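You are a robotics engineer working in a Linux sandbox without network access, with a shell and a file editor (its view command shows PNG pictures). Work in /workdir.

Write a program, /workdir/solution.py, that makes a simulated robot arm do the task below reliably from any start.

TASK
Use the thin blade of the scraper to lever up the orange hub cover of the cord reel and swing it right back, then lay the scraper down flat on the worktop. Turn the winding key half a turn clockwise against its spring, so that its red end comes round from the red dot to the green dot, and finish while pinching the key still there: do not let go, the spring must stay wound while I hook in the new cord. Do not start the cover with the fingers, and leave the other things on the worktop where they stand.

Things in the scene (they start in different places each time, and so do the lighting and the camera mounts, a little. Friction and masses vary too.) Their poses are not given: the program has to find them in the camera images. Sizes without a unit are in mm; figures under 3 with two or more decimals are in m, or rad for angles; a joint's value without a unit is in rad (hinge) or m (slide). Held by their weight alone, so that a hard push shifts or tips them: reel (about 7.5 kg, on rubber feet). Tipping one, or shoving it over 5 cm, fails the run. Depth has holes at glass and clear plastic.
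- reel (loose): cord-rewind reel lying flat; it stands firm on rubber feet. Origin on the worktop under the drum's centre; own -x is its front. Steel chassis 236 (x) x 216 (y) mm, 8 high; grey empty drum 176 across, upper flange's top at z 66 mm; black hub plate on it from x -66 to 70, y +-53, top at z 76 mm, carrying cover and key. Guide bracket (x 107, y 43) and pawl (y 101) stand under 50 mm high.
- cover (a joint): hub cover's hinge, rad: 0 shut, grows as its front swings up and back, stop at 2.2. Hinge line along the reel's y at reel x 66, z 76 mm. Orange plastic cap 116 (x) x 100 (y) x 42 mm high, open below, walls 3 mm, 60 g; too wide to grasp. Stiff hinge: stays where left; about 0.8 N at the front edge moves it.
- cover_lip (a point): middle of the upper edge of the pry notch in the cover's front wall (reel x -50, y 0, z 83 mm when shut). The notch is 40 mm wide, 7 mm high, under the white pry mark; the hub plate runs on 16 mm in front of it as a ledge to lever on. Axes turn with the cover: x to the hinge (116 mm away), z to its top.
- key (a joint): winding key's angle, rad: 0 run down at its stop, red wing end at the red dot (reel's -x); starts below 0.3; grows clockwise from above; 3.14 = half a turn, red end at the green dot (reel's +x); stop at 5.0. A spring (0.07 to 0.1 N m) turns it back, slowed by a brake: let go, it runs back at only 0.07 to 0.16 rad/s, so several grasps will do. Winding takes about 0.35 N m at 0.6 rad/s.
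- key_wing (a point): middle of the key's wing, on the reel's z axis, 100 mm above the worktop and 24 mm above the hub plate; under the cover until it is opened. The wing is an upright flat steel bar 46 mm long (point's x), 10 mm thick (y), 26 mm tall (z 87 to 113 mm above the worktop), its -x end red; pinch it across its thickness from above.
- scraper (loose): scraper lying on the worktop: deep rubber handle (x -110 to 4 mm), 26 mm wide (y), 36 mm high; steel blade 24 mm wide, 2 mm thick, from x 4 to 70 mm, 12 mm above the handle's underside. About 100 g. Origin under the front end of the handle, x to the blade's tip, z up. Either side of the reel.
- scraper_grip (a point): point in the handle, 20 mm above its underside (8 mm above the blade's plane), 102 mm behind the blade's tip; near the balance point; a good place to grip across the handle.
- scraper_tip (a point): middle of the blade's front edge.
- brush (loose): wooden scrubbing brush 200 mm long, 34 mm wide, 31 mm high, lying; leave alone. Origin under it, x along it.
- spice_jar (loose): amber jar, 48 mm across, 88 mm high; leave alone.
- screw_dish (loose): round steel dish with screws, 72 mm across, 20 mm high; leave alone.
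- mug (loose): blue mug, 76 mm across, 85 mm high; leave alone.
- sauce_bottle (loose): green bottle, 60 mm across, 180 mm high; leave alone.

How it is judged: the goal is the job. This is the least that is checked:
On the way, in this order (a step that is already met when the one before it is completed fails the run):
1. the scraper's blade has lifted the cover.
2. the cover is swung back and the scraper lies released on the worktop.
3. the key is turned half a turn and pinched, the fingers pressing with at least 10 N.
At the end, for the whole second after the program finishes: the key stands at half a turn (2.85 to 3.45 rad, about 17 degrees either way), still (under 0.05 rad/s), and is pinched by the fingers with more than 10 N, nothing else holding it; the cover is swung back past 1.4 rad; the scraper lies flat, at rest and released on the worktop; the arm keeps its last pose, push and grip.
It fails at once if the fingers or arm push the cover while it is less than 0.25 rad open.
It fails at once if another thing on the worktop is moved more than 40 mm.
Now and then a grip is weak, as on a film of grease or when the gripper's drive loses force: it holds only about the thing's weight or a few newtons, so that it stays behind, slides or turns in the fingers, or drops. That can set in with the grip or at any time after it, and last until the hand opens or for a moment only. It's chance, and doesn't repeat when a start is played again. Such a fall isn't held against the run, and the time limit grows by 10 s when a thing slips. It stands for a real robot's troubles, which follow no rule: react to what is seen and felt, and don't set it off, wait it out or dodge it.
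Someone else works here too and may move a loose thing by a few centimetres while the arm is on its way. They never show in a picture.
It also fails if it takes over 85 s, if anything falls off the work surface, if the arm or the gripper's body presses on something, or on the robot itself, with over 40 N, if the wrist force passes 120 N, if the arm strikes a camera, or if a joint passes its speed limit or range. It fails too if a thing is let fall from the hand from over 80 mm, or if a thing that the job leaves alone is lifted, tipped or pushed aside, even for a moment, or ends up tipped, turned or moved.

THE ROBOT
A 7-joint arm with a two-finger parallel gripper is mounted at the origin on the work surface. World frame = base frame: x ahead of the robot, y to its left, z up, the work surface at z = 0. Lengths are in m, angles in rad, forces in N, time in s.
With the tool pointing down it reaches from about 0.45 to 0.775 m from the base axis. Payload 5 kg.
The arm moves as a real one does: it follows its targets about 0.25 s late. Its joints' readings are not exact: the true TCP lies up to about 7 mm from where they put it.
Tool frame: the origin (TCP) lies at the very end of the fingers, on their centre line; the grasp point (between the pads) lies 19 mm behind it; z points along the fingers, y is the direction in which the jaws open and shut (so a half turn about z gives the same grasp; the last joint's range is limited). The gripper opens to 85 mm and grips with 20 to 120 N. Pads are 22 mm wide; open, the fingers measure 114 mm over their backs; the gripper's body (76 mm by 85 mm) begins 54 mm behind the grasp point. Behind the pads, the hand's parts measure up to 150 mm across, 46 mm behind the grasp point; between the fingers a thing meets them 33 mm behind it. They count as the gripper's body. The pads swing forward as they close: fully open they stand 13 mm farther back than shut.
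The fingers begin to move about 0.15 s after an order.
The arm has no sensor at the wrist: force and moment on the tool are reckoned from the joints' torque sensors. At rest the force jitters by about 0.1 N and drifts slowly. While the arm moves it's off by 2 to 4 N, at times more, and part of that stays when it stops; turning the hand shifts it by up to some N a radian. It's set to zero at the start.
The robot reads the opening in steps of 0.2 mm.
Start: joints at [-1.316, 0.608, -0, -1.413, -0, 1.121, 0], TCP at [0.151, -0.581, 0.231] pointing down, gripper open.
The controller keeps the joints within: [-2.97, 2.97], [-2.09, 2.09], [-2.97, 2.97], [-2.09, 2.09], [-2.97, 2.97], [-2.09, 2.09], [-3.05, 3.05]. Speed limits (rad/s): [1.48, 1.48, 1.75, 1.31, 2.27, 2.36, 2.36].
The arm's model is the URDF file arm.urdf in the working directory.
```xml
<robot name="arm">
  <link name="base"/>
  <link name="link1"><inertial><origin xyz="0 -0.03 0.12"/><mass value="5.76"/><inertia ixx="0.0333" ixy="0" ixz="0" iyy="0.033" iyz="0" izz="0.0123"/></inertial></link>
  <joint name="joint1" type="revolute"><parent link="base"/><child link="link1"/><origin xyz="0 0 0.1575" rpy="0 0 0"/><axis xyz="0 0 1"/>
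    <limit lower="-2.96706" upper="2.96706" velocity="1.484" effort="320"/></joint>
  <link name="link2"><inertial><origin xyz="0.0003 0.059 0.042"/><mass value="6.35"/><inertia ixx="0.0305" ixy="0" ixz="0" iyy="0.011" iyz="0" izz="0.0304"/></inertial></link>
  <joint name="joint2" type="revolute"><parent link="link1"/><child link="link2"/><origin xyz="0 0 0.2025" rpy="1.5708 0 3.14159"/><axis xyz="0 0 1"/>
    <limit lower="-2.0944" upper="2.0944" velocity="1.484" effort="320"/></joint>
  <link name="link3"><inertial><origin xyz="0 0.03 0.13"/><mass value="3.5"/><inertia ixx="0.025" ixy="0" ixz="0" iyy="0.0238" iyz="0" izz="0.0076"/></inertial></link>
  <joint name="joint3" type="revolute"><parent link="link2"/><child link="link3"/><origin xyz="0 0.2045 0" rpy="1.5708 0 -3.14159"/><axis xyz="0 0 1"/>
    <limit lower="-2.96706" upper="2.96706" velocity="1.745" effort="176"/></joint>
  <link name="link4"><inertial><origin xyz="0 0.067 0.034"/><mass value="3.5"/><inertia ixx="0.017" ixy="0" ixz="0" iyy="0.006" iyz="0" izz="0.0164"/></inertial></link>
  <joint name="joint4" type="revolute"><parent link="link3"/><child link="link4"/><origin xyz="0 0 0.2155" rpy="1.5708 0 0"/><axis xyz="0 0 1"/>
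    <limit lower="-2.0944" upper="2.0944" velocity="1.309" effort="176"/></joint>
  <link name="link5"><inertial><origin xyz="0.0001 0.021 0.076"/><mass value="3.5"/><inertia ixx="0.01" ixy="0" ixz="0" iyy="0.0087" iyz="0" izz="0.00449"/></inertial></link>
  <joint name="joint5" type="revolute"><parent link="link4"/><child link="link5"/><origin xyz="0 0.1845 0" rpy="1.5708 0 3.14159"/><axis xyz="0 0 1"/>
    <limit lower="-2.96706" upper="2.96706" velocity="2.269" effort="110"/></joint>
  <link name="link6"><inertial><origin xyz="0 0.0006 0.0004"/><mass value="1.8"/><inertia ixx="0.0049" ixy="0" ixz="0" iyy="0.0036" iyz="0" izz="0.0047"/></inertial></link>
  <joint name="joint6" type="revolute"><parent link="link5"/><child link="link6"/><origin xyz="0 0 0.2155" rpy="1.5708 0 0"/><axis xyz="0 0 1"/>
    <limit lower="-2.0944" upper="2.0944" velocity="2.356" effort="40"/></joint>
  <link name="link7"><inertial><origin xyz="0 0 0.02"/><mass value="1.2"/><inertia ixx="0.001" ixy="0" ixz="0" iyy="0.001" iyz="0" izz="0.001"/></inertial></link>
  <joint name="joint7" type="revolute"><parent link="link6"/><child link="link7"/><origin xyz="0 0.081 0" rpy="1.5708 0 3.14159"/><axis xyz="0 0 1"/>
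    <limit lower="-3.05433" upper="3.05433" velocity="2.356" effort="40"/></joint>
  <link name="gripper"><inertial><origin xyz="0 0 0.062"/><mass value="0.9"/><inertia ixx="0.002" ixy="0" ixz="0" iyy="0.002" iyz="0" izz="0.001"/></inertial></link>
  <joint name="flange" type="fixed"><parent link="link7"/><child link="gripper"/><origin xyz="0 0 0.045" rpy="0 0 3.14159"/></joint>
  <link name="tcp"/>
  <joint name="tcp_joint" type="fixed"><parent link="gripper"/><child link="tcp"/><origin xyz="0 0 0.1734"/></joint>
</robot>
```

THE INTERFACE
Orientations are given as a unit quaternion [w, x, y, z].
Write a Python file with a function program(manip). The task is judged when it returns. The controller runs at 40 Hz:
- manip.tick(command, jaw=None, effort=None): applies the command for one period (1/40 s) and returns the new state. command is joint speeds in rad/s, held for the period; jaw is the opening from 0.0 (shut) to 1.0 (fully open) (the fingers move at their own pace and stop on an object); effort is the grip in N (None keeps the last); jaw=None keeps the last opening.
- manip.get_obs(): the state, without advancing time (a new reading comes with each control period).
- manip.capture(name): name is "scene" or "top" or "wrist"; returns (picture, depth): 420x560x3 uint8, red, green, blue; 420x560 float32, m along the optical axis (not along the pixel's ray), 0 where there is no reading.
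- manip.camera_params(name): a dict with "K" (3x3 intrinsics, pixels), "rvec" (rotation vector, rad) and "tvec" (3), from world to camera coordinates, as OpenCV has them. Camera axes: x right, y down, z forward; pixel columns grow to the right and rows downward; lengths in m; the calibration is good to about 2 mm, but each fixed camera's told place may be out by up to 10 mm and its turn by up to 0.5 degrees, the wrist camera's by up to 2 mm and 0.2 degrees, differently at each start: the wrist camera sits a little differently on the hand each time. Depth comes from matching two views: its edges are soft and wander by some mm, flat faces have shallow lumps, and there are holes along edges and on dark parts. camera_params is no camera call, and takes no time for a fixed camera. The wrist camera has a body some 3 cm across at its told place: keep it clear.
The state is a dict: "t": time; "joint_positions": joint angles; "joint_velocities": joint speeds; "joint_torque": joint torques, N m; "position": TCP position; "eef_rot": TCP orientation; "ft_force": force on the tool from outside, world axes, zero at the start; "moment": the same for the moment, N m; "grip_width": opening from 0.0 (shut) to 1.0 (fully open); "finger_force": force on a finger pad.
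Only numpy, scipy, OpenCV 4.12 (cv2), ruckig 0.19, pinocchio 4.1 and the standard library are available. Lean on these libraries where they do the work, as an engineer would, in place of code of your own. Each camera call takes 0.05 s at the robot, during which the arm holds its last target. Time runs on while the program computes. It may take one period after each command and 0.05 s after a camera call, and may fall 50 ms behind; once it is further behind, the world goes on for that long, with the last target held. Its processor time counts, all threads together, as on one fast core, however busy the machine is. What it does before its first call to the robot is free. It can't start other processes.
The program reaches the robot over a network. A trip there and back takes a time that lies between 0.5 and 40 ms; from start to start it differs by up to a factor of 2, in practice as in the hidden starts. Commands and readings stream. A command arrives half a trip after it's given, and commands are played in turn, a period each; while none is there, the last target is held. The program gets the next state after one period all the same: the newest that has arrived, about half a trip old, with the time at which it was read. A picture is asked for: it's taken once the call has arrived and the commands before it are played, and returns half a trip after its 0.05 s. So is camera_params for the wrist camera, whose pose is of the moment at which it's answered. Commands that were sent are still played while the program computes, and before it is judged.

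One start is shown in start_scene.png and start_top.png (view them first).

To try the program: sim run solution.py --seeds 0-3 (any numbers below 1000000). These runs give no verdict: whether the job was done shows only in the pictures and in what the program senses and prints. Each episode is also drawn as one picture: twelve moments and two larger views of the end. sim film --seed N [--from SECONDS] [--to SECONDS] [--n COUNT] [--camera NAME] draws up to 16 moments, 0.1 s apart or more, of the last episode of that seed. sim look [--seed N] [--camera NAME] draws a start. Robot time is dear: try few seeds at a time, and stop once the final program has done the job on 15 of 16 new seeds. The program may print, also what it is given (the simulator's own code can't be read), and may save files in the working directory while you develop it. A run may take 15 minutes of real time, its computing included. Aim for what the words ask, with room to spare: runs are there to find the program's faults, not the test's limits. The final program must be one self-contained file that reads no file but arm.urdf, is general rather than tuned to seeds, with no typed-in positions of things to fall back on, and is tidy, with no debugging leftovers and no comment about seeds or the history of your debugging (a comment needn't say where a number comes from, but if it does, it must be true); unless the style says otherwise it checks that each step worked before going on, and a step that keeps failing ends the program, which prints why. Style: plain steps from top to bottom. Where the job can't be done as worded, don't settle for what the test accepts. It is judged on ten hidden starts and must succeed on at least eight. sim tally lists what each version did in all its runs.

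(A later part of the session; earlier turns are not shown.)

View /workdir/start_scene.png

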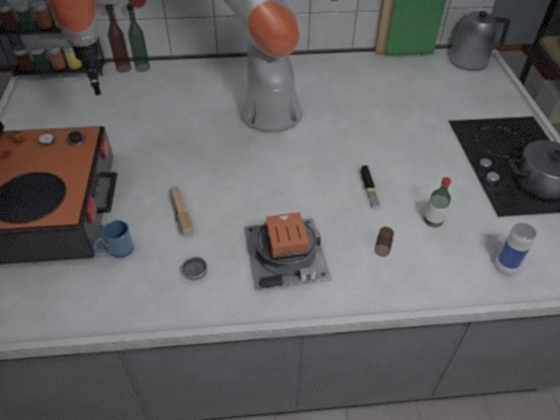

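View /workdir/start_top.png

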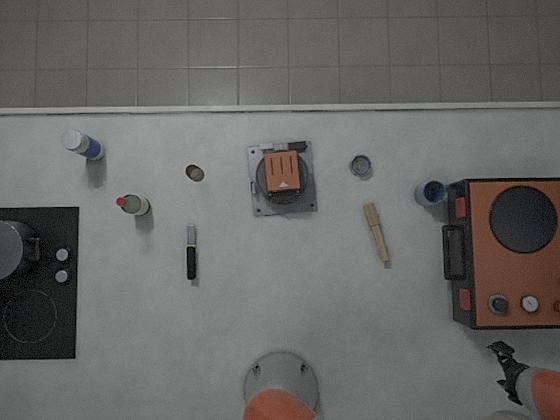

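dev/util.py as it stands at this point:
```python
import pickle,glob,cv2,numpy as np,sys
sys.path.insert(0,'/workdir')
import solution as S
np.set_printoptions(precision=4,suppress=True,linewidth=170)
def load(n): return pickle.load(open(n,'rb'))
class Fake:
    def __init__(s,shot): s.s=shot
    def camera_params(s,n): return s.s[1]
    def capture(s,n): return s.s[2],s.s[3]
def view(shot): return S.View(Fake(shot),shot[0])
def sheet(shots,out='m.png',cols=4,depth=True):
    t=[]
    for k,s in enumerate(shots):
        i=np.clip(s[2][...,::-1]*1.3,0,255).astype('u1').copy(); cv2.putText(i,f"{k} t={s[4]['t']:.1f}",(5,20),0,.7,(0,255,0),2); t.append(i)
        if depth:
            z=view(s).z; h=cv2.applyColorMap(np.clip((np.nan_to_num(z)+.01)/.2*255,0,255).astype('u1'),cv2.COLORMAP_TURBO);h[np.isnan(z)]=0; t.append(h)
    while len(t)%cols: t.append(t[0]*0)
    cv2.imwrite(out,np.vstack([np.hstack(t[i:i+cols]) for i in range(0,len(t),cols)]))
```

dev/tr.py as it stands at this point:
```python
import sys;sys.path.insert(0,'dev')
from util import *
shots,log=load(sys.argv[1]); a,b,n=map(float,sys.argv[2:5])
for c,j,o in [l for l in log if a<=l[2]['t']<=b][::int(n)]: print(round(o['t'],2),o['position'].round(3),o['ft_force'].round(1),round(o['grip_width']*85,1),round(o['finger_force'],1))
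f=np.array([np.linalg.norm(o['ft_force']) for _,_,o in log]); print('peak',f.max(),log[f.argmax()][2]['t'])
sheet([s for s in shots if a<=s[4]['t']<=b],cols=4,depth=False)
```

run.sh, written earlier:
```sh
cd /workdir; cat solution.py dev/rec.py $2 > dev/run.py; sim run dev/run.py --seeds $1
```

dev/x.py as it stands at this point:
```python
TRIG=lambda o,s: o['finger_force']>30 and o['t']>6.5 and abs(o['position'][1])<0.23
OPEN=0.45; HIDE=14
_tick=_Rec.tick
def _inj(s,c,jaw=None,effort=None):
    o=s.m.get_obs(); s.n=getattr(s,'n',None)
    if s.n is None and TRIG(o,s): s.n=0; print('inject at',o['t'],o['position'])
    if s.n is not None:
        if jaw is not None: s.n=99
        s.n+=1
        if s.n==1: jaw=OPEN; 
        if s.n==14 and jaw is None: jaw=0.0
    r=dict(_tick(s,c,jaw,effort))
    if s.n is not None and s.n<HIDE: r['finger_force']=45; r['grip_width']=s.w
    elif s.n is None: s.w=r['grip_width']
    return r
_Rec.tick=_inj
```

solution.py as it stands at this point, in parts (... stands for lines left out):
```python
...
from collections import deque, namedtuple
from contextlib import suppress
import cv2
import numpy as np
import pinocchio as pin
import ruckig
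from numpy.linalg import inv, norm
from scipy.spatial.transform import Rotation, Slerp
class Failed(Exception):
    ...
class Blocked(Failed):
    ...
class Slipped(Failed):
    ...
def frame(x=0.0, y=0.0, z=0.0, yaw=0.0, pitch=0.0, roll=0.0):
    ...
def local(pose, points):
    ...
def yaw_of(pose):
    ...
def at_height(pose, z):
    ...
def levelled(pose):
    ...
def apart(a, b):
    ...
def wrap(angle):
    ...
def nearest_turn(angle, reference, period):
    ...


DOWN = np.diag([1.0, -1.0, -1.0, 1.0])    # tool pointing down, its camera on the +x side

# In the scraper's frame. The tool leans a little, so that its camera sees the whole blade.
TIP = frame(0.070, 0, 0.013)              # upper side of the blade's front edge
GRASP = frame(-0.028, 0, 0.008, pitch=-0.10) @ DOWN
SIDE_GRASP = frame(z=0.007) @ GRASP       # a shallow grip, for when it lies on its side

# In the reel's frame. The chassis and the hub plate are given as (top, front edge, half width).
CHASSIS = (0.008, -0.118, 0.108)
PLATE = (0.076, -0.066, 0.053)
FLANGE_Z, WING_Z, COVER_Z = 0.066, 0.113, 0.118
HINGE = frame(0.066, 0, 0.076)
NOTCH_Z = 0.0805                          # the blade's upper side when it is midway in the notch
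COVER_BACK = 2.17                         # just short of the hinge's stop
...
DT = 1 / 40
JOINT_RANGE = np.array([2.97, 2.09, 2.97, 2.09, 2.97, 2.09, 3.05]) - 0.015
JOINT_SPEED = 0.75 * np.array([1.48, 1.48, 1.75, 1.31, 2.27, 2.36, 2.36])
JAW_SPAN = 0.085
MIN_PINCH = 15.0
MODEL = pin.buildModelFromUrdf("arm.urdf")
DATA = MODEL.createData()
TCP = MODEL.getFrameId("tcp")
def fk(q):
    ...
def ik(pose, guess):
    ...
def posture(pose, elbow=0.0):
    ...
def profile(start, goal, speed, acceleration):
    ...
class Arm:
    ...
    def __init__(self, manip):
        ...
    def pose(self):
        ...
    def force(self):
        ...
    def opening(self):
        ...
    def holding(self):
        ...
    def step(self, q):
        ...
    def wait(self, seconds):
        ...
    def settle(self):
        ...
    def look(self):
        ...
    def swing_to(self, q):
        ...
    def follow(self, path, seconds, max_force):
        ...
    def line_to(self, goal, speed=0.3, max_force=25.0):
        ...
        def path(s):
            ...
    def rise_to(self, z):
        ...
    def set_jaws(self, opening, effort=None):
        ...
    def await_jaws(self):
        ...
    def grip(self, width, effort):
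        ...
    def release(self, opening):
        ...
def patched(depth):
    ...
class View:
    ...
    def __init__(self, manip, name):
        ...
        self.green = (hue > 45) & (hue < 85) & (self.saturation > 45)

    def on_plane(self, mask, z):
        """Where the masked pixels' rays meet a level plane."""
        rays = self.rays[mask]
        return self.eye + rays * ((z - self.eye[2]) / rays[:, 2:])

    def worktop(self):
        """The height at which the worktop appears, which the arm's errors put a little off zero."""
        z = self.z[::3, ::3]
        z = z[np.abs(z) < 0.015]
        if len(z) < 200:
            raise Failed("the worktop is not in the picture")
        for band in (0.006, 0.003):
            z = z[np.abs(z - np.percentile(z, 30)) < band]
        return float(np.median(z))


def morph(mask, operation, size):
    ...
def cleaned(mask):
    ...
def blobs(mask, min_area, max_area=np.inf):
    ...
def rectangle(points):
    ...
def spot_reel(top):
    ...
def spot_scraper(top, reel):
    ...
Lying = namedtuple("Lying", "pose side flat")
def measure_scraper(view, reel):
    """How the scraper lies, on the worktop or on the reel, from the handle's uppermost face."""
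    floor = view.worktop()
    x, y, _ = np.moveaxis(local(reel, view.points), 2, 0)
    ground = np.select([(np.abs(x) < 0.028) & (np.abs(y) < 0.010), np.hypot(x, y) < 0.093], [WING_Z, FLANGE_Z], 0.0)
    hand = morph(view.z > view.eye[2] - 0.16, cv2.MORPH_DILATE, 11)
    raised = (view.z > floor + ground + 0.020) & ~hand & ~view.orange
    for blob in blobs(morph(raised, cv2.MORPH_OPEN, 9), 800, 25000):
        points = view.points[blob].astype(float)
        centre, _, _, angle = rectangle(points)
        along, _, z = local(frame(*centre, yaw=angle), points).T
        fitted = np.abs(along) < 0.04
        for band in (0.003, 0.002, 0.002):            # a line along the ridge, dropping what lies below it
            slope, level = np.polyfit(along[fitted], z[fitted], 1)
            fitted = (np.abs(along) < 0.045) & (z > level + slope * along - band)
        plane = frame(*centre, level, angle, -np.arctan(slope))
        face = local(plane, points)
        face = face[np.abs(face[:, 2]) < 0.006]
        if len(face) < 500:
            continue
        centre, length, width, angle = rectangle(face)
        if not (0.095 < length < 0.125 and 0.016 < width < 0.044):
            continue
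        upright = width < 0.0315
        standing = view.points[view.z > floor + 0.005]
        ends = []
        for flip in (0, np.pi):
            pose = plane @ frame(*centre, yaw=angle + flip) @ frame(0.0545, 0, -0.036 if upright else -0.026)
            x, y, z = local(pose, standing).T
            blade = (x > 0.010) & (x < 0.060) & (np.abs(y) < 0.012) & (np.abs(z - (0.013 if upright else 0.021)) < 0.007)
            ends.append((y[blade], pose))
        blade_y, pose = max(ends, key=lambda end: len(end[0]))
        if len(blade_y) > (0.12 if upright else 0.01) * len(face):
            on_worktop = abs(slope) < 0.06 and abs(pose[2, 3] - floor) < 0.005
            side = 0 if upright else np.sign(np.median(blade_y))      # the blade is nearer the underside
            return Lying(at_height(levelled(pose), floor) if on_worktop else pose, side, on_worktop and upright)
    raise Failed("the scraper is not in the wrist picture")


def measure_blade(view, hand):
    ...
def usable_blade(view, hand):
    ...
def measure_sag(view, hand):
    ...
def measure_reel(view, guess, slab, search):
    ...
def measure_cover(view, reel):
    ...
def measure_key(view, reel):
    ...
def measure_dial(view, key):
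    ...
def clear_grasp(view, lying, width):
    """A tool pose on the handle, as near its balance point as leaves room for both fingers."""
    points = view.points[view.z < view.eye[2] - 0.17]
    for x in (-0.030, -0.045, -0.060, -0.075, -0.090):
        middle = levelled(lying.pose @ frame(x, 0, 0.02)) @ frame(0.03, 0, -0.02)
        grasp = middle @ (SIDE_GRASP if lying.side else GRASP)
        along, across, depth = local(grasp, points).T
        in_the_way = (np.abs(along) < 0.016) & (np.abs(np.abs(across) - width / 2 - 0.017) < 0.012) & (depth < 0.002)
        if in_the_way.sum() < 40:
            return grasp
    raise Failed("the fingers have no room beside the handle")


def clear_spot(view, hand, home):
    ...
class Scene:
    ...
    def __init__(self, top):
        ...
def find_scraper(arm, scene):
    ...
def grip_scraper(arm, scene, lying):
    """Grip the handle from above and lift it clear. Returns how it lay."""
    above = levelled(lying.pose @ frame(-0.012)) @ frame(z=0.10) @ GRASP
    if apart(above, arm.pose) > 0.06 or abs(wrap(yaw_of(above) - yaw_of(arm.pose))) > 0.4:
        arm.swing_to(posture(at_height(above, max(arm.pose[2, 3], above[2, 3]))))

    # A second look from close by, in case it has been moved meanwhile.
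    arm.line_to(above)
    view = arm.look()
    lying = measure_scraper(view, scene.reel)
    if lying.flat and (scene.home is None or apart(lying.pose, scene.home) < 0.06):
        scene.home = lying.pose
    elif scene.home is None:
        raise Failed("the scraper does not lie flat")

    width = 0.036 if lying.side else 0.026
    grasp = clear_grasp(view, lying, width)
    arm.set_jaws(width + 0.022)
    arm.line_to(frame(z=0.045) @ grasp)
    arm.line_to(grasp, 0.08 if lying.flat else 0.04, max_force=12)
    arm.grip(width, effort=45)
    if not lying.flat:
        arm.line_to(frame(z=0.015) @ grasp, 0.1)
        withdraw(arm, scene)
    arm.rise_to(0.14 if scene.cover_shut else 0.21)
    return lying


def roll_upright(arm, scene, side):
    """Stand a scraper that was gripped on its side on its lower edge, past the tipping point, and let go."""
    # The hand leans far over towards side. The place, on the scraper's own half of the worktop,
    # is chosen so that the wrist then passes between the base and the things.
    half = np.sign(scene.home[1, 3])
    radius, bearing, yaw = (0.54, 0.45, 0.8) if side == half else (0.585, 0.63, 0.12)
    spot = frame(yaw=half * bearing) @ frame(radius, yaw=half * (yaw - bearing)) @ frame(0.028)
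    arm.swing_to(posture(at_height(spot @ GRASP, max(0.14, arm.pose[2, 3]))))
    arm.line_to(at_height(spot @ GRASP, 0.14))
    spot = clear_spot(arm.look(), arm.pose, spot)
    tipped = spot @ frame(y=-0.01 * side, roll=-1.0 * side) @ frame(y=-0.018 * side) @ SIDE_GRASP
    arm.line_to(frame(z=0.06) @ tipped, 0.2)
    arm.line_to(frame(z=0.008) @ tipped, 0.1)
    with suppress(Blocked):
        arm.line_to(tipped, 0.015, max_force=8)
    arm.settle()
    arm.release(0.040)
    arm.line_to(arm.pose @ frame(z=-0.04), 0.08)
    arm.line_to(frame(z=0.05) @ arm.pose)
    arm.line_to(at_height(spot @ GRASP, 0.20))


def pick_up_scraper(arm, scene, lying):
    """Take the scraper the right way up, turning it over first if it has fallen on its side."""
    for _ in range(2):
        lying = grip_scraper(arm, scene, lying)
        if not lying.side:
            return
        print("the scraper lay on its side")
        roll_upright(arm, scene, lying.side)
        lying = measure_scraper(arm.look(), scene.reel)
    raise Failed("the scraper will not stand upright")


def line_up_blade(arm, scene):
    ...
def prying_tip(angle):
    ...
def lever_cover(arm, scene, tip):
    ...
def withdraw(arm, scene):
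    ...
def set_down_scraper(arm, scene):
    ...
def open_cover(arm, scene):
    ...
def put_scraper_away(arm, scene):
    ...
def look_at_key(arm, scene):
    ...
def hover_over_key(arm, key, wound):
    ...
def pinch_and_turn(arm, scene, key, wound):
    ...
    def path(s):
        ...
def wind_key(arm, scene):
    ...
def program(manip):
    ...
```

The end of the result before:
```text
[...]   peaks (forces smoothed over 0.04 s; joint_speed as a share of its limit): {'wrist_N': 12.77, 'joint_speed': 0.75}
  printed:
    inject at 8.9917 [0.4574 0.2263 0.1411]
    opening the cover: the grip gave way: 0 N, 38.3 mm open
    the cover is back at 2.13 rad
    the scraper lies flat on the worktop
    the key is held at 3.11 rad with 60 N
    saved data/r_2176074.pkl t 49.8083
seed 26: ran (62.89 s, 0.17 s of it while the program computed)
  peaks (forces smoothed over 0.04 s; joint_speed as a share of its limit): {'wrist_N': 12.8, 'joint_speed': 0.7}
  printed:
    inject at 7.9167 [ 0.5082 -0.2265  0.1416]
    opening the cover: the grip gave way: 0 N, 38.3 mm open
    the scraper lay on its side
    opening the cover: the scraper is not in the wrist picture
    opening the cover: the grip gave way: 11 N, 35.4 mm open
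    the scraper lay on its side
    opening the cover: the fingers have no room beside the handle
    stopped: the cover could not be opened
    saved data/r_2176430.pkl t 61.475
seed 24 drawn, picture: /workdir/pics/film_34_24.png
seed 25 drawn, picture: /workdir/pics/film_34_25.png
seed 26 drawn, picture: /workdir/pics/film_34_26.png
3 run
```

```bash
cd /workdir; python - <<'E'
import sys;sys.path.insert(0,'dev')
from util import *
a,log=load('data/r_2176430.pkl');b,_=load('data/r_2174876.pkl'); sheet(a[3:13]+b[9:15],cols=4,depth=False)
for f in ['old/r_2161918.pkl','old/r_2162109.pkl','old/r_2172050.pkl','data/r_2174876.pkl','data/r_2176430.pkl']:
    shots,_=load(f); r=S.spot_reel(view(shots[0]))
    for s in shots[1:]:
        if s[4]['grip_width']>.6:
            v=view(s)
            try: m=S.measure_scraper(v,r)
            except S.Failed as e: print(round(s[4]['t'],1),e); continue
            if s[4]['position'][2]-m.pose[2,3]<.125:
                w=.036 if m.side else .026
                g=S.levelled(m.pose@S.frame(-.03,0,.02))@S.frame(.03,0,-.02)@(S.SIDE_GRASP if m.side else S.GRASP)
                al,ac,d=S.local(g,v.points[v.z<v.eye[2]-.17]).T; k=(abs(al)<.016)&(d<.002)
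                print(f,round(s[4]['t'],1),m.side,np.histogram(abs(ac[k])-w/2,np.arange(.002,.03,.003))[0])
for c,j,o in log[::6]:
    if 17<o['t']<25: print(round(o['t'],2),o['position'].round(3),o['ft_force'].round(1),round(o['grip_width']*85,1),round(o['finger_force'],1))
E
sim film --seed 26 --from 20.5 --to 23.5 --n 12 --camera wrist
```

View /workdir/m.png

```text
old/r_2161918.pkl 3.8 0 [60  1  0  0  0  6 20 11  7]
old/r_2162109.pkl 3.9 0 [43  0  0  0  3 12  3  0  4]
old/r_2162109.pkl 31.8 0 [43 54 16  0  1  1  2  0  1]
old/r_2172050.pkl 3.9 0 [48  0  0  0  0  0  0  0  0]
old/r_2172050.pkl 23.4 1.0 [ 37 252 313 289 157  25   0   0   0]
old/r_2172050.pkl 29.6 1.0 [ 46 245 329 258 121  12   0   0   0]
data/r_2174876.pkl 3.9 0 [48  0  0  0  0  0  0  0  0]
data/r_2174876.pkl 23.4 1.0 [ 34 232 319 286 159  24   0   0   0]
data/r_2174876.pkl 44.9 1.0 [0 0 0 0 0 0 0 0 0]
data/r_2174876.pkl 64.8 1.0 [0 0 0 0 0 0 0 0 0]
data/r_2176430.pkl 3.9 0 [103   8   0   0   0   0   0   0   0]
11.7 the scraper is not in the wrist picture
data/r_2176430.pkl 15.8 -1.0 [0 0 0 0 0 0 0 0 0]
data/r_2176430.pkl 35.7 -1.0 [0 0 0 0 0 0 0 0 0]
42.3 the scraper is not in the wrist picture
data/r_2176430.pkl 46.7 -1.0 [0 0 0 0 0 0 0 0 0]
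17.05 [0.523 0.023 0.059] [0.4 0.9 0.2] 57.9 0.0
17.2 [0.523 0.023 0.053] [ 0.   0.3 -0.4] 57.9 0.0
17.35 [0.523 0.022 0.047] [ 0.6  0.6 -1.3] 57.9 0.0
17.5 [0.523 0.023 0.041] [ 0.4  0.5 -1.8] 57.9 0.0
17.65 [0.523 0.022 0.035] [ 0.1  0.8 -2.2] 57.9 0.0
17.8 [0.523 0.022 0.03 ] [-0.2  0.7 -2.2] 57.9 0.0
17.95 [0.523 0.023 0.026] [ 0.6  0.7 -2.4] 57.9 0.0
18.1 [0.523 0.023 0.025] [ 0.7  0.9 -2.1] 57.9 0.0
18.25 [0.523 0.023 0.025] [ 0.6  1.  -2.2] 57.9 0.0
18.4 [0.523 0.023 0.024] [ 0.5  1.1 -2.4] 52.2 0.0
18.55 [0.523 0.023 0.024] [-1.9  1.6  5.5] 34.3 43.9
18.7 [0.523 0.023 0.024] [-1.7  1.4  5.2] 34.2 43.9
18.85 [0.523 0.023 0.025] [-1.2  1.5  2.7] 34.2 44.1
19.0 [0.523 0.023 0.026] [ 0.5  1.1 -3.7] 34.2 44.7
19.15 [0.523 0.023 0.031] [ 0.4  1.2 -4.4] 34.2 44.7
19.3 [0.523 0.023 0.036] [ 0.2  1.3 -3.2] 34.2 44.7
19.45 [0.522 0.022 0.038] [ 0.4  1.3 -3.8] 34.2 44.7
19.6 [0.516 0.021 0.039] [ 0.9  0.8 -2.5] 34.2 44.7
19.75 [0.505 0.019 0.039] [-0.2  0.6 -1.9] 34.2 44.7
19.9 [0.496 0.018 0.039] [ 0.1  0.  -2.4] 34.2 44.7
20.05 [0.492 0.017 0.041] [ 0.6  0.4 -3.3] 34.2 44.7
20.2 [0.491 0.017 0.053] [ 1.1  0.8 -3.9] 34.2 44.7
20.35 [0.491 0.017 0.081] [ 0.7  1.1 -4.2] 34.2 44.7
20.5 [0.492 0.016 0.12 ] [ 0.6  1.3 -2.7] 34.2 44.7
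20.65 [0.492 0.017 0.158] [ 0.4  0.3 -1.5] 34.2 44.7
20.8 [0.492 0.017 0.183] [ 1.6  0.6 -1.1] 34.2 44.7
20.95 [0.491 0.016 0.194] [ 0.2  1.4 -2. ] 34.2 44.7
21.1 [0.493 0.006 0.198] [ 0.5  3.7 -2. ] 34.2 44.7
21.25 [ 0.499 -0.024  0.199] [-0.1  4.  -2.6] 34.2 44.7
21.4 [ 0.504 -0.08   0.2  ] [ 0.9  3.  -1.3] 34.2 44.7
21.55 [ 0.503 -0.144  0.2  ] [ 1.2 -0.5 -1.9] 34.2 44.7
21.7 [ 0.496 -0.194  0.2  ] [ 1.  -1.9 -2.9] 34.2 44.7
21.85 [ 0.49 -0.22  0.2 ] [-0.2  0.1 -2.9] 34.2 44.7
22.0 [ 0.488 -0.23   0.197] [ 0.5  0.7 -1. ] 34.2 44.7
22.15 [ 0.487 -0.233  0.183] [ 0.1 -0.6 -0.7] 34.2 44.7
22.3 [ 0.487 -0.235  0.163] [ 1.1  1.  -1.8] 34.2 44.7
22.45 [ 0.486 -0.235  0.149] [ 1.3  1.5 -1.9] 34.2 44.7
22.6 [ 0.486 -0.235  0.143] [ 0.9  0.4 -1.6] 34.2 44.7
22.75 [ 0.486 -0.235  0.141] [ 1.2  0.1 -1.2] 34.2 44.7
22.9 [ 0.486 -0.235  0.14 ] [ 1.2 -0.  -1.1] 34.2 44.7
23.1 [ 0.486 -0.235  0.14 ] [ 1.4  0.1 -1.1] 34.2 44.7
23.25 [ 0.486 -0.234  0.139] [ 1.2  0.5 -0.7] 34.2 44.7
23.4 [ 0.486 -0.233  0.135] [ 1.  -0.1 -0.9] 34.2 44.7
23.55 [ 0.486 -0.232  0.13 ] [ 0.9  0.6 -0.9] 34.2 44.7
23.7 [ 0.487 -0.231  0.125] [ 1.   0.8 -1.3] 34.2 44.7
23.85 [ 0.487 -0.231  0.12 ] [ 1.6  0.9 -1.1] 34.2 44.7
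24.0 [ 0.487 -0.23   0.115] [ 1.1  1.6 -1.3] 34.2 44.7
24.15 [ 0.487 -0.23   0.11 ] [2.1 1.7 0.4] 34.2 44.7
24.3 [ 0.487 -0.228  0.102] [1.8 1.7 0.6] 34.2 44.7
24.45 [ 0.488 -0.226  0.094] [1.5 1.8 0.7] 34.2 44.7
24.6 [ 0.49  -0.227  0.088] [ 0.9 -0.1 -1.3] 34.2 44.7
24.75 [ 0.491 -0.229  0.086] [ 0.4  0.1 -0.6] 34.2 44.7
24.9 [ 0.491 -0.23   0.085] [ 0.6  0.1 -0.1] 34.2 44.7
picture: /workdir/pics/part_0_26.png
```

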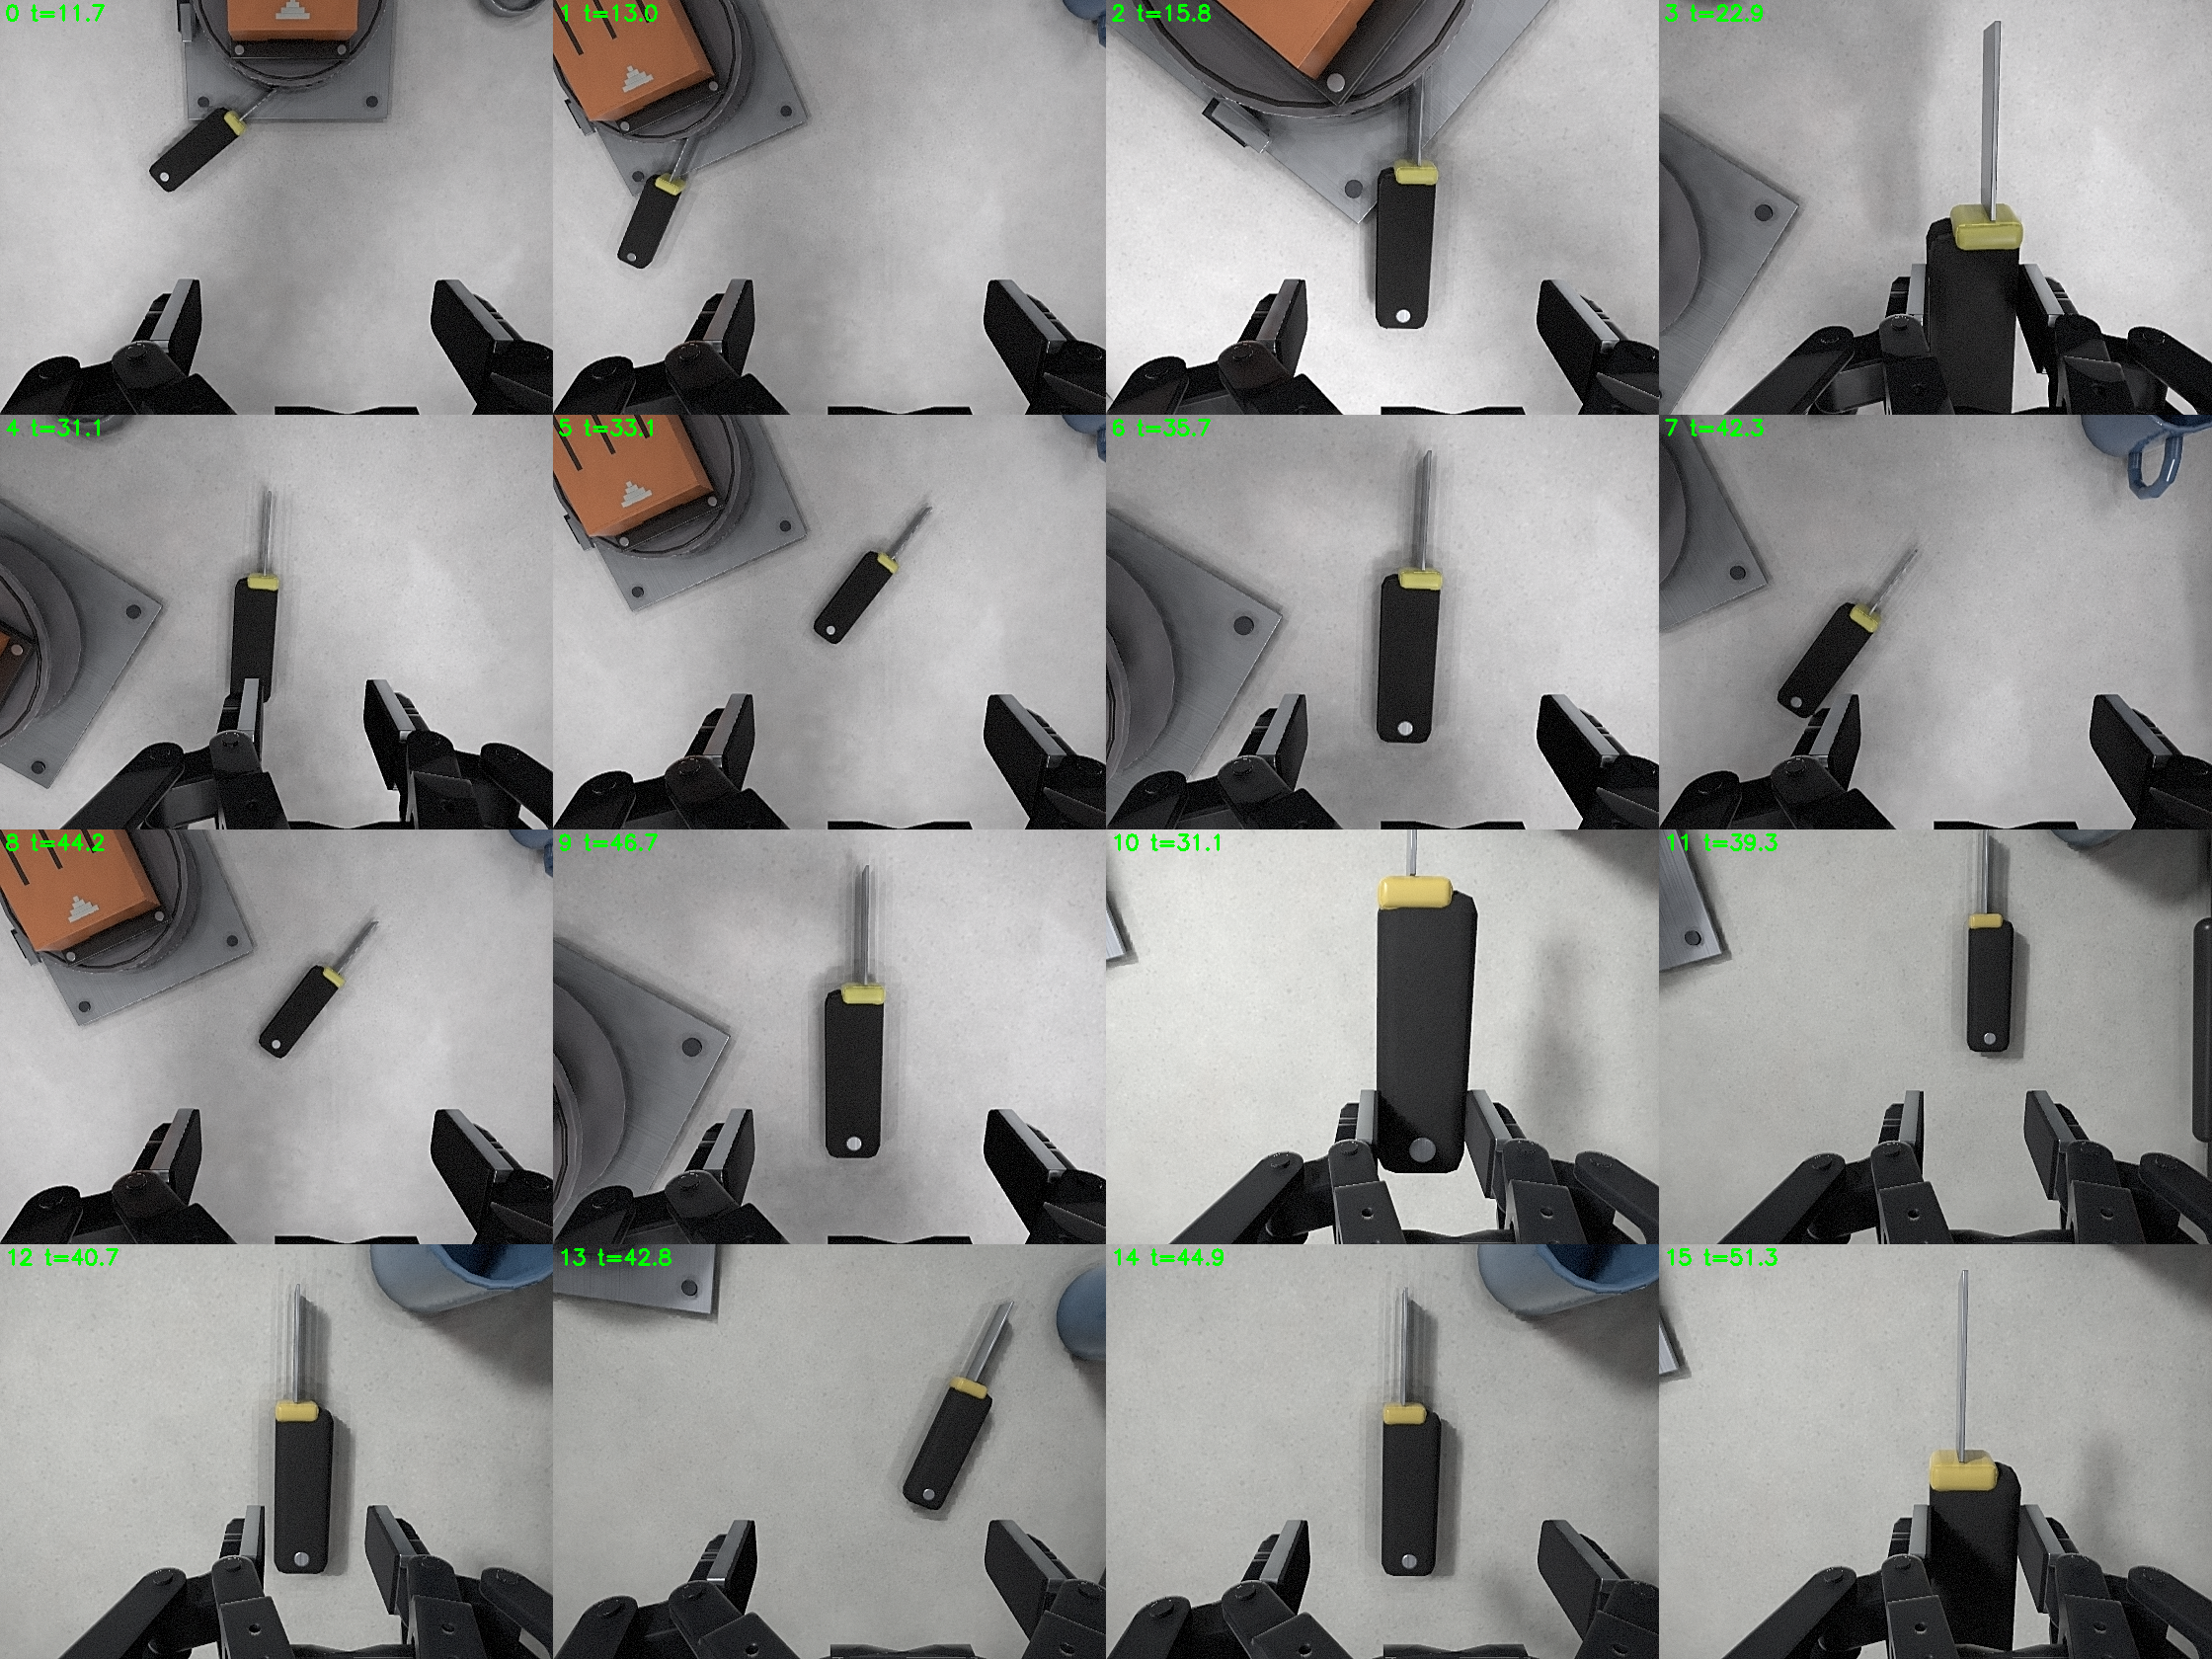

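```bash
cd /workdir; python dev/tr.py data/r_2176430.pkl 25.5 29.3 3 2>/dev/null;  sim film --seed 26 --from 26.8 --to 29.0 --n 16 --camera wrist
```

```text
25.5 [ 0.491 -0.23   0.043] [ 0.9  1.  -0.5] 34.2 44.7
25.57 [ 0.491 -0.23   0.04 ] [ 1.1  1.2 -1. ] 34.2 44.7
25.65 [ 0.491 -0.23   0.037] [ 1.3  0.9 -1. ] 34.2 44.7
25.73 [ 0.491 -0.23   0.036] [ 1.5  0.9 -0.6] 34.2 44.7
25.8 [ 0.491 -0.23   0.035] [ 1.5  0.8 -0.5] 34.2 44.7
25.88 [ 0.491 -0.23   0.034] [ 1.5  1.  -0.4] 34.2 44.7
25.95 [ 0.491 -0.23   0.033] [ 1.5  1.1 -0.2] 34.2 44.7
26.02 [ 0.491 -0.23   0.032] [ 1.4  1.1 -0.3] 34.2 44.7
26.1 [ 0.491 -0.23   0.031] [ 1.3  1.2 -0.2] 34.2 44.7
26.18 [ 0.491 -0.23   0.03 ] [1.6 1.2 0.7] 34.2 44.7
26.25 [ 0.491 -0.23   0.03 ] [2.8 0.6 3.9] 34.2 44.8
26.32 [ 0.492 -0.23   0.029] [ 4.9 -0.6  7.3] 34.2 44.9
26.4 [ 0.492 -0.23   0.028] [ 6.  -1.5  9.5] 34.2 45.1
26.48 [ 0.492 -0.23   0.028] [ 4.4 -0.6  7.8] 34.2 45.0
26.55 [ 0.492 -0.23   0.029] [3.3 0.1 5.7] 34.2 45.0
26.62 [ 0.492 -0.23   0.029] [2.9 0.5 4.1] 34.2 44.9
26.7 [ 0.492 -0.23   0.029] [2.3 0.7 3.3] 34.2 44.9
26.77 [ 0.492 -0.23   0.03 ] [2.1 0.9 2.8] 34.2 44.9
26.85 [ 0.492 -0.23   0.03 ] [2.2 1.  2.5] 34.2 44.9
26.93 [ 0.492 -0.23   0.03 ] [2.2 0.8 2.4] 34.2 44.9
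27.0 [ 0.491 -0.23   0.03 ] [1.2 1.  1.2] 39.9 0.0
27.07 [ 0.491 -0.23   0.03 ] [1.2 1.  1.2] 39.9 0.0
27.15 [ 0.491 -0.23   0.03 ] [1.2 1.  1.1] 39.9 0.0
27.23 [ 0.491 -0.23   0.03 ] [1.3 1.  1.3] 39.9 0.0
27.3 [ 0.491 -0.23   0.03 ] [1.3 1.1 1.1] 39.9 0.0
27.38 [ 0.491 -0.23   0.03 ] [1.4 1.2 1. ] 39.9 0.0
27.45 [ 0.491 -0.23   0.03 ] [1.3 1.6 0.7] 39.9 0.0
27.52 [ 0.489 -0.231  0.031] [1.6 1.8 0.4] 39.9 0.0
27.6 [ 0.488 -0.233  0.033] [1.9 2.4 0.3] 39.9 0.0
27.68 [ 0.485 -0.235  0.035] [1.9 2.4 0.4] 39.9 0.0
27.75 [ 0.482 -0.237  0.038] [1.8 2.3 0.4] 39.9 0.0
27.82 [ 0.478 -0.24   0.04 ] [1.5 2.2 0.4] 39.9 0.0
27.9 [ 0.475 -0.243  0.043] [1.1 1.9 0.5] 39.9 0.0
27.98 [ 0.472 -0.245  0.046] [0.8 1.5 0.1] 39.9 0.0
28.05 [ 0.469 -0.247  0.048] [0.9 1.  0.7] 39.9 0.0
28.12 [ 0.467 -0.248  0.049] [1.3 0.6 0.9] 39.9 0.0
28.2 [ 0.466 -0.249  0.05 ] [1.5 0.3 0.7] 39.9 0.0
28.27 [ 0.466 -0.25   0.051] [1.2 0.5 0.1] 39.9 0.0
28.35 [ 0.465 -0.25   0.054] [ 1.3  1.  -0.6] 39.9 0.0
28.43 [ 0.465 -0.25   0.059] [ 0.7  1.3 -0.9] 39.9 0.0
28.5 [ 0.465 -0.25   0.067] [ 1.   1.8 -0.6] 39.9 0.0
28.57 [ 0.465 -0.25   0.076] [1.4 3.  0.7] 39.9 0.0
28.65 [ 0.465 -0.251  0.085] [1.9 2.6 1.6] 39.9 0.0
28.73 [ 0.465 -0.251  0.091] [1.4 1.5 0.8] 39.9 0.0
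28.8 [ 0.465 -0.251  0.095] [1.1 1.7 0.3] 39.9 0.0
28.88 [ 0.465 -0.25   0.098] [ 1.1  0.9 -0.6] 39.9 0.0
28.95 [ 0.465 -0.25   0.101] [ 0.8  1.  -0.7] 39.9 0.0
29.02 [ 0.465 -0.25   0.104] [ 0.7 -0.2 -1.4] 39.9 0.0
29.1 [ 0.466 -0.248  0.108] [ 0.7  1.3 -1.7] 39.9 0.0
29.18 [ 0.467 -0.247  0.114] [ 0.6  0.2 -1.9] 39.9 0.0
29.25 [ 0.468 -0.245  0.12 ] [ 0.8  0.  -0.7] 39.9 0.0
peak 23.563334817055015 49.4917
picture: /workdir/pics/part_1_26.png
```

View /workdir/pics/part_1_26.png

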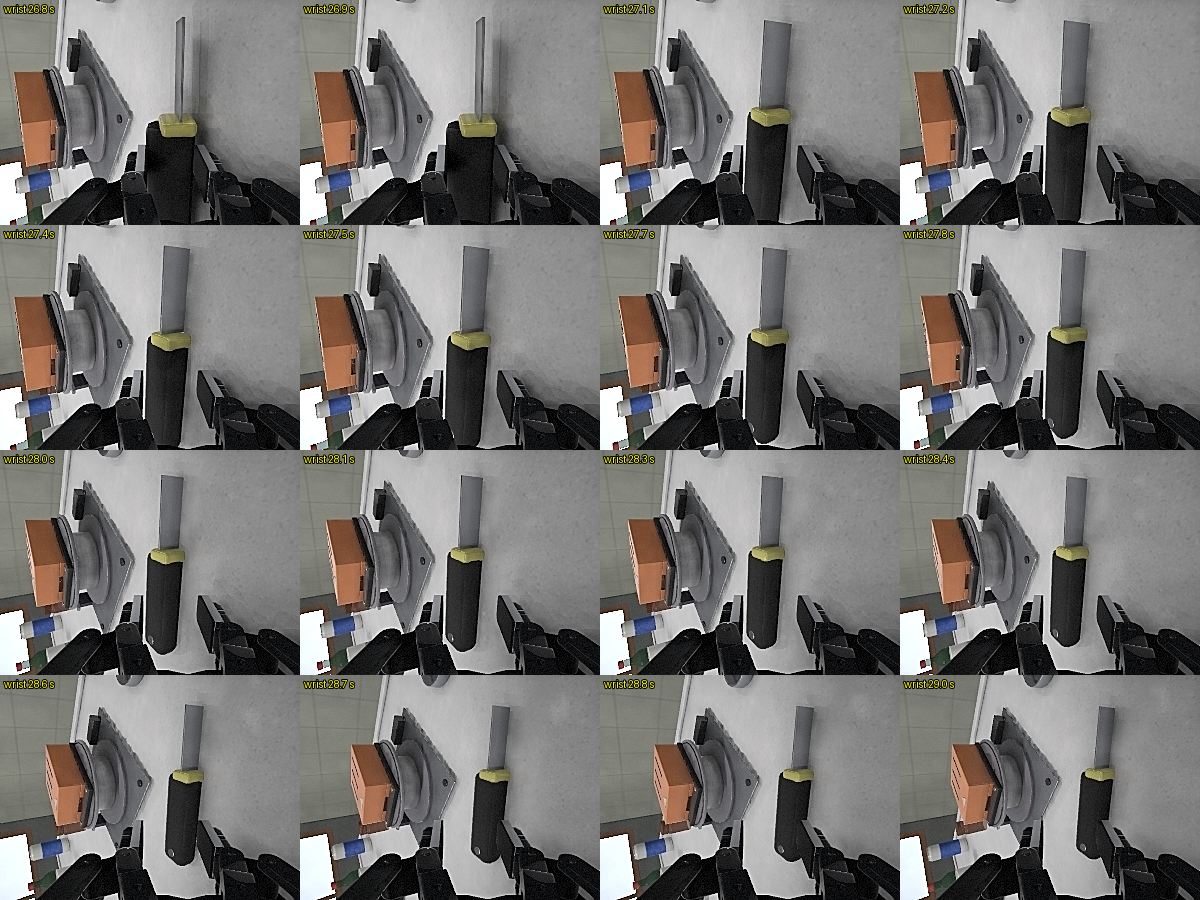

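```bash
cd /workdir; python - <<'E'
s=open('solution.py').read()
def rep(a,b):
    global s
    assert s.count(a)==1,a
    s=s.replace(a,b)
def between(a,b,new):
    global s
    i=s.index(a); j=s.index(b,i); s=s[:i]+new+s[j:]
rep("SIDE_GRASP = frame(z=0.007) @ GRASP       # a shallow grip, for when it lies on its side\n","")
rep('''        middle = levelled(lying.pose @ frame(x, 0, 0.02)) @ frame(0.03, 0, -0.02)
        grasp = middle @ (SIDE_GRASP if lying.side else GRASP)
''','''        grasp = levelled(lying.pose @ frame(x, 0, 0.02)) @ frame(0.03, 0, -0.02 + 0.002 * abs(lying.side)) @ GRASP
''')
rep("    points = view.points[view.z < view.eye[2] - 0.17]\n","    points = view.points[view.valid & ~view.hand()]\n")
rep("    hand = morph(view.z > view.eye[2] - 0.16, cv2.MORPH_DILATE, 11)\n","")
rep("& ~hand &","& ~view.hand() &")
rep('''    def worktop(self):''','''    def hand(self):
        """The pixels of a wrist picture that show the fingers or the soft edge round them."""
        return morph(self.z > self.eye[2] - 0.16, cv2.MORPH_DILATE, 11)

    def worktop(self):''')
rep("np.abs(np.abs(across) - width / 2 - 0.017) < 0.012)","np.abs(np.abs(across) - width / 2 - 0.018) < 0.011)")
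rep("if in_the_way.sum() < 40:","if in_the_way.sum() < 120:")
rep('''Returns how it lay."""''','''Returns how it lay, and the tool's pose on it."""''')
rep("0.21)\n    return lying\n","0.21)\n    return lying, inv(lying.pose) @ grasp\n")
rep('''def roll_upright(arm, scene, side):
    """Stand a scraper that was gripped on its side on its lower edge, past the tipping point, and let go."""
''','''def roll_upright(arm, scene, side, grasp):
    """Set a scraper that was gripped on its side down on one edge, and push it over with a fingertip."""
''')
between("    tipped = spot @","def pick_up_scraper",'''    edge_down = spot @ frame(GRASP[0, 3] - grasp[0, 3], roll=-0.88 * side) @ frame(y=-0.018 * side) @ grasp
    arm.line_to(frame(z=0.06) @ edge_down, 0.25)
    arm.line_to(frame(z=0.007) @ edge_down, 0.12)
    with suppress(Blocked):
        arm.line_to(edge_down, 0.015, max_force=8)
    arm.settle()
    arm.release(0.0385)
    push = side * spot[:2, 1]
    arm.line_to(frame(*0.03 * push, 0.002) @ arm.pose, 0.06)
    arm.line_to(frame(*0.01 * push, 0.06) @ arm.pose)
    arm.set_jaws(JAW_SPAN)
    arm.line_to(at_height(spot @ GRASP, 0.20))


''')
rep("        lying = grip_scraper(arm, scene, lying)\n","        lying, grasp = grip_scraper(arm, scene, lying)\n")
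rep("roll_upright(arm, scene, lying.side)","roll_upright(arm, scene, lying.side, grasp)")
open('solution.py','w').write(s)
E
mv data/r_* old/
mk(){ (echo "TRIG=lambda o,s: $1"; echo "OPEN=$2; HIDE=$3"; cat dev/inj.py) > dev/x.py; }
H="o['finger_force']>30"
mk "$H and o['t']>16 and o['position'][2]<0.175 and len(s.shots)==7" 0.4 14; bash dev/run.sh 22-22 dev/x.py
mk "$H and o['t']>6.5 and abs(o['position'][1])<0.23" 0.45 14; bash dev/run.sh 26-26 dev/x.py
```

```text
seed 22: ran (75.56 s, 0.31 s of it while the program computed)
  peaks (forces smoothed over 0.04 s; joint_speed as a share of its limit): {'wrist_N': 8.43, 'joint_speed': 0.7}
  printed:
    inject at 18.1333 [ 0.6768 -0.034   0.1748]
    opening the cover: the grip gave way: 0 N, 34.0 mm open
    the scraper lay on its side
    the cover is back at 2.13 rad
    the scraper lies flat on the worktop
    the key is held at 3.14 rad with 61 N
    saved data/r_2178938.pkl t 74.1667
seed 22 drawn, picture: /workdir/pics/film_35_22.png
1 run
seed 26: ran (46.23 s, 0.2 s of it while the program computed)
  peaks (forces smoothed over 0.04 s; joint_speed as a share of its limit): {'wrist_N': 8.2, 'joint_speed': 0.7}
  printed:
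    opening the cover: the grip gave way: 10 N, 25.7 mm open
    inject at 20.0167 [ 0.5335 -0.0534  0.0826]
    opening the cover: the grip gave way: 0 N, 38.3 mm open
    opening the cover: the grip gave way: 14 N, 25.6 mm open
    opening the cover: the scraper has shifted in the fingers
    stopped: the cover could not be opened
    saved data/r_2180108.pkl t 44.8833
seed 26 drawn, picture: /workdir/pics/film_36_26.png
1 run
```

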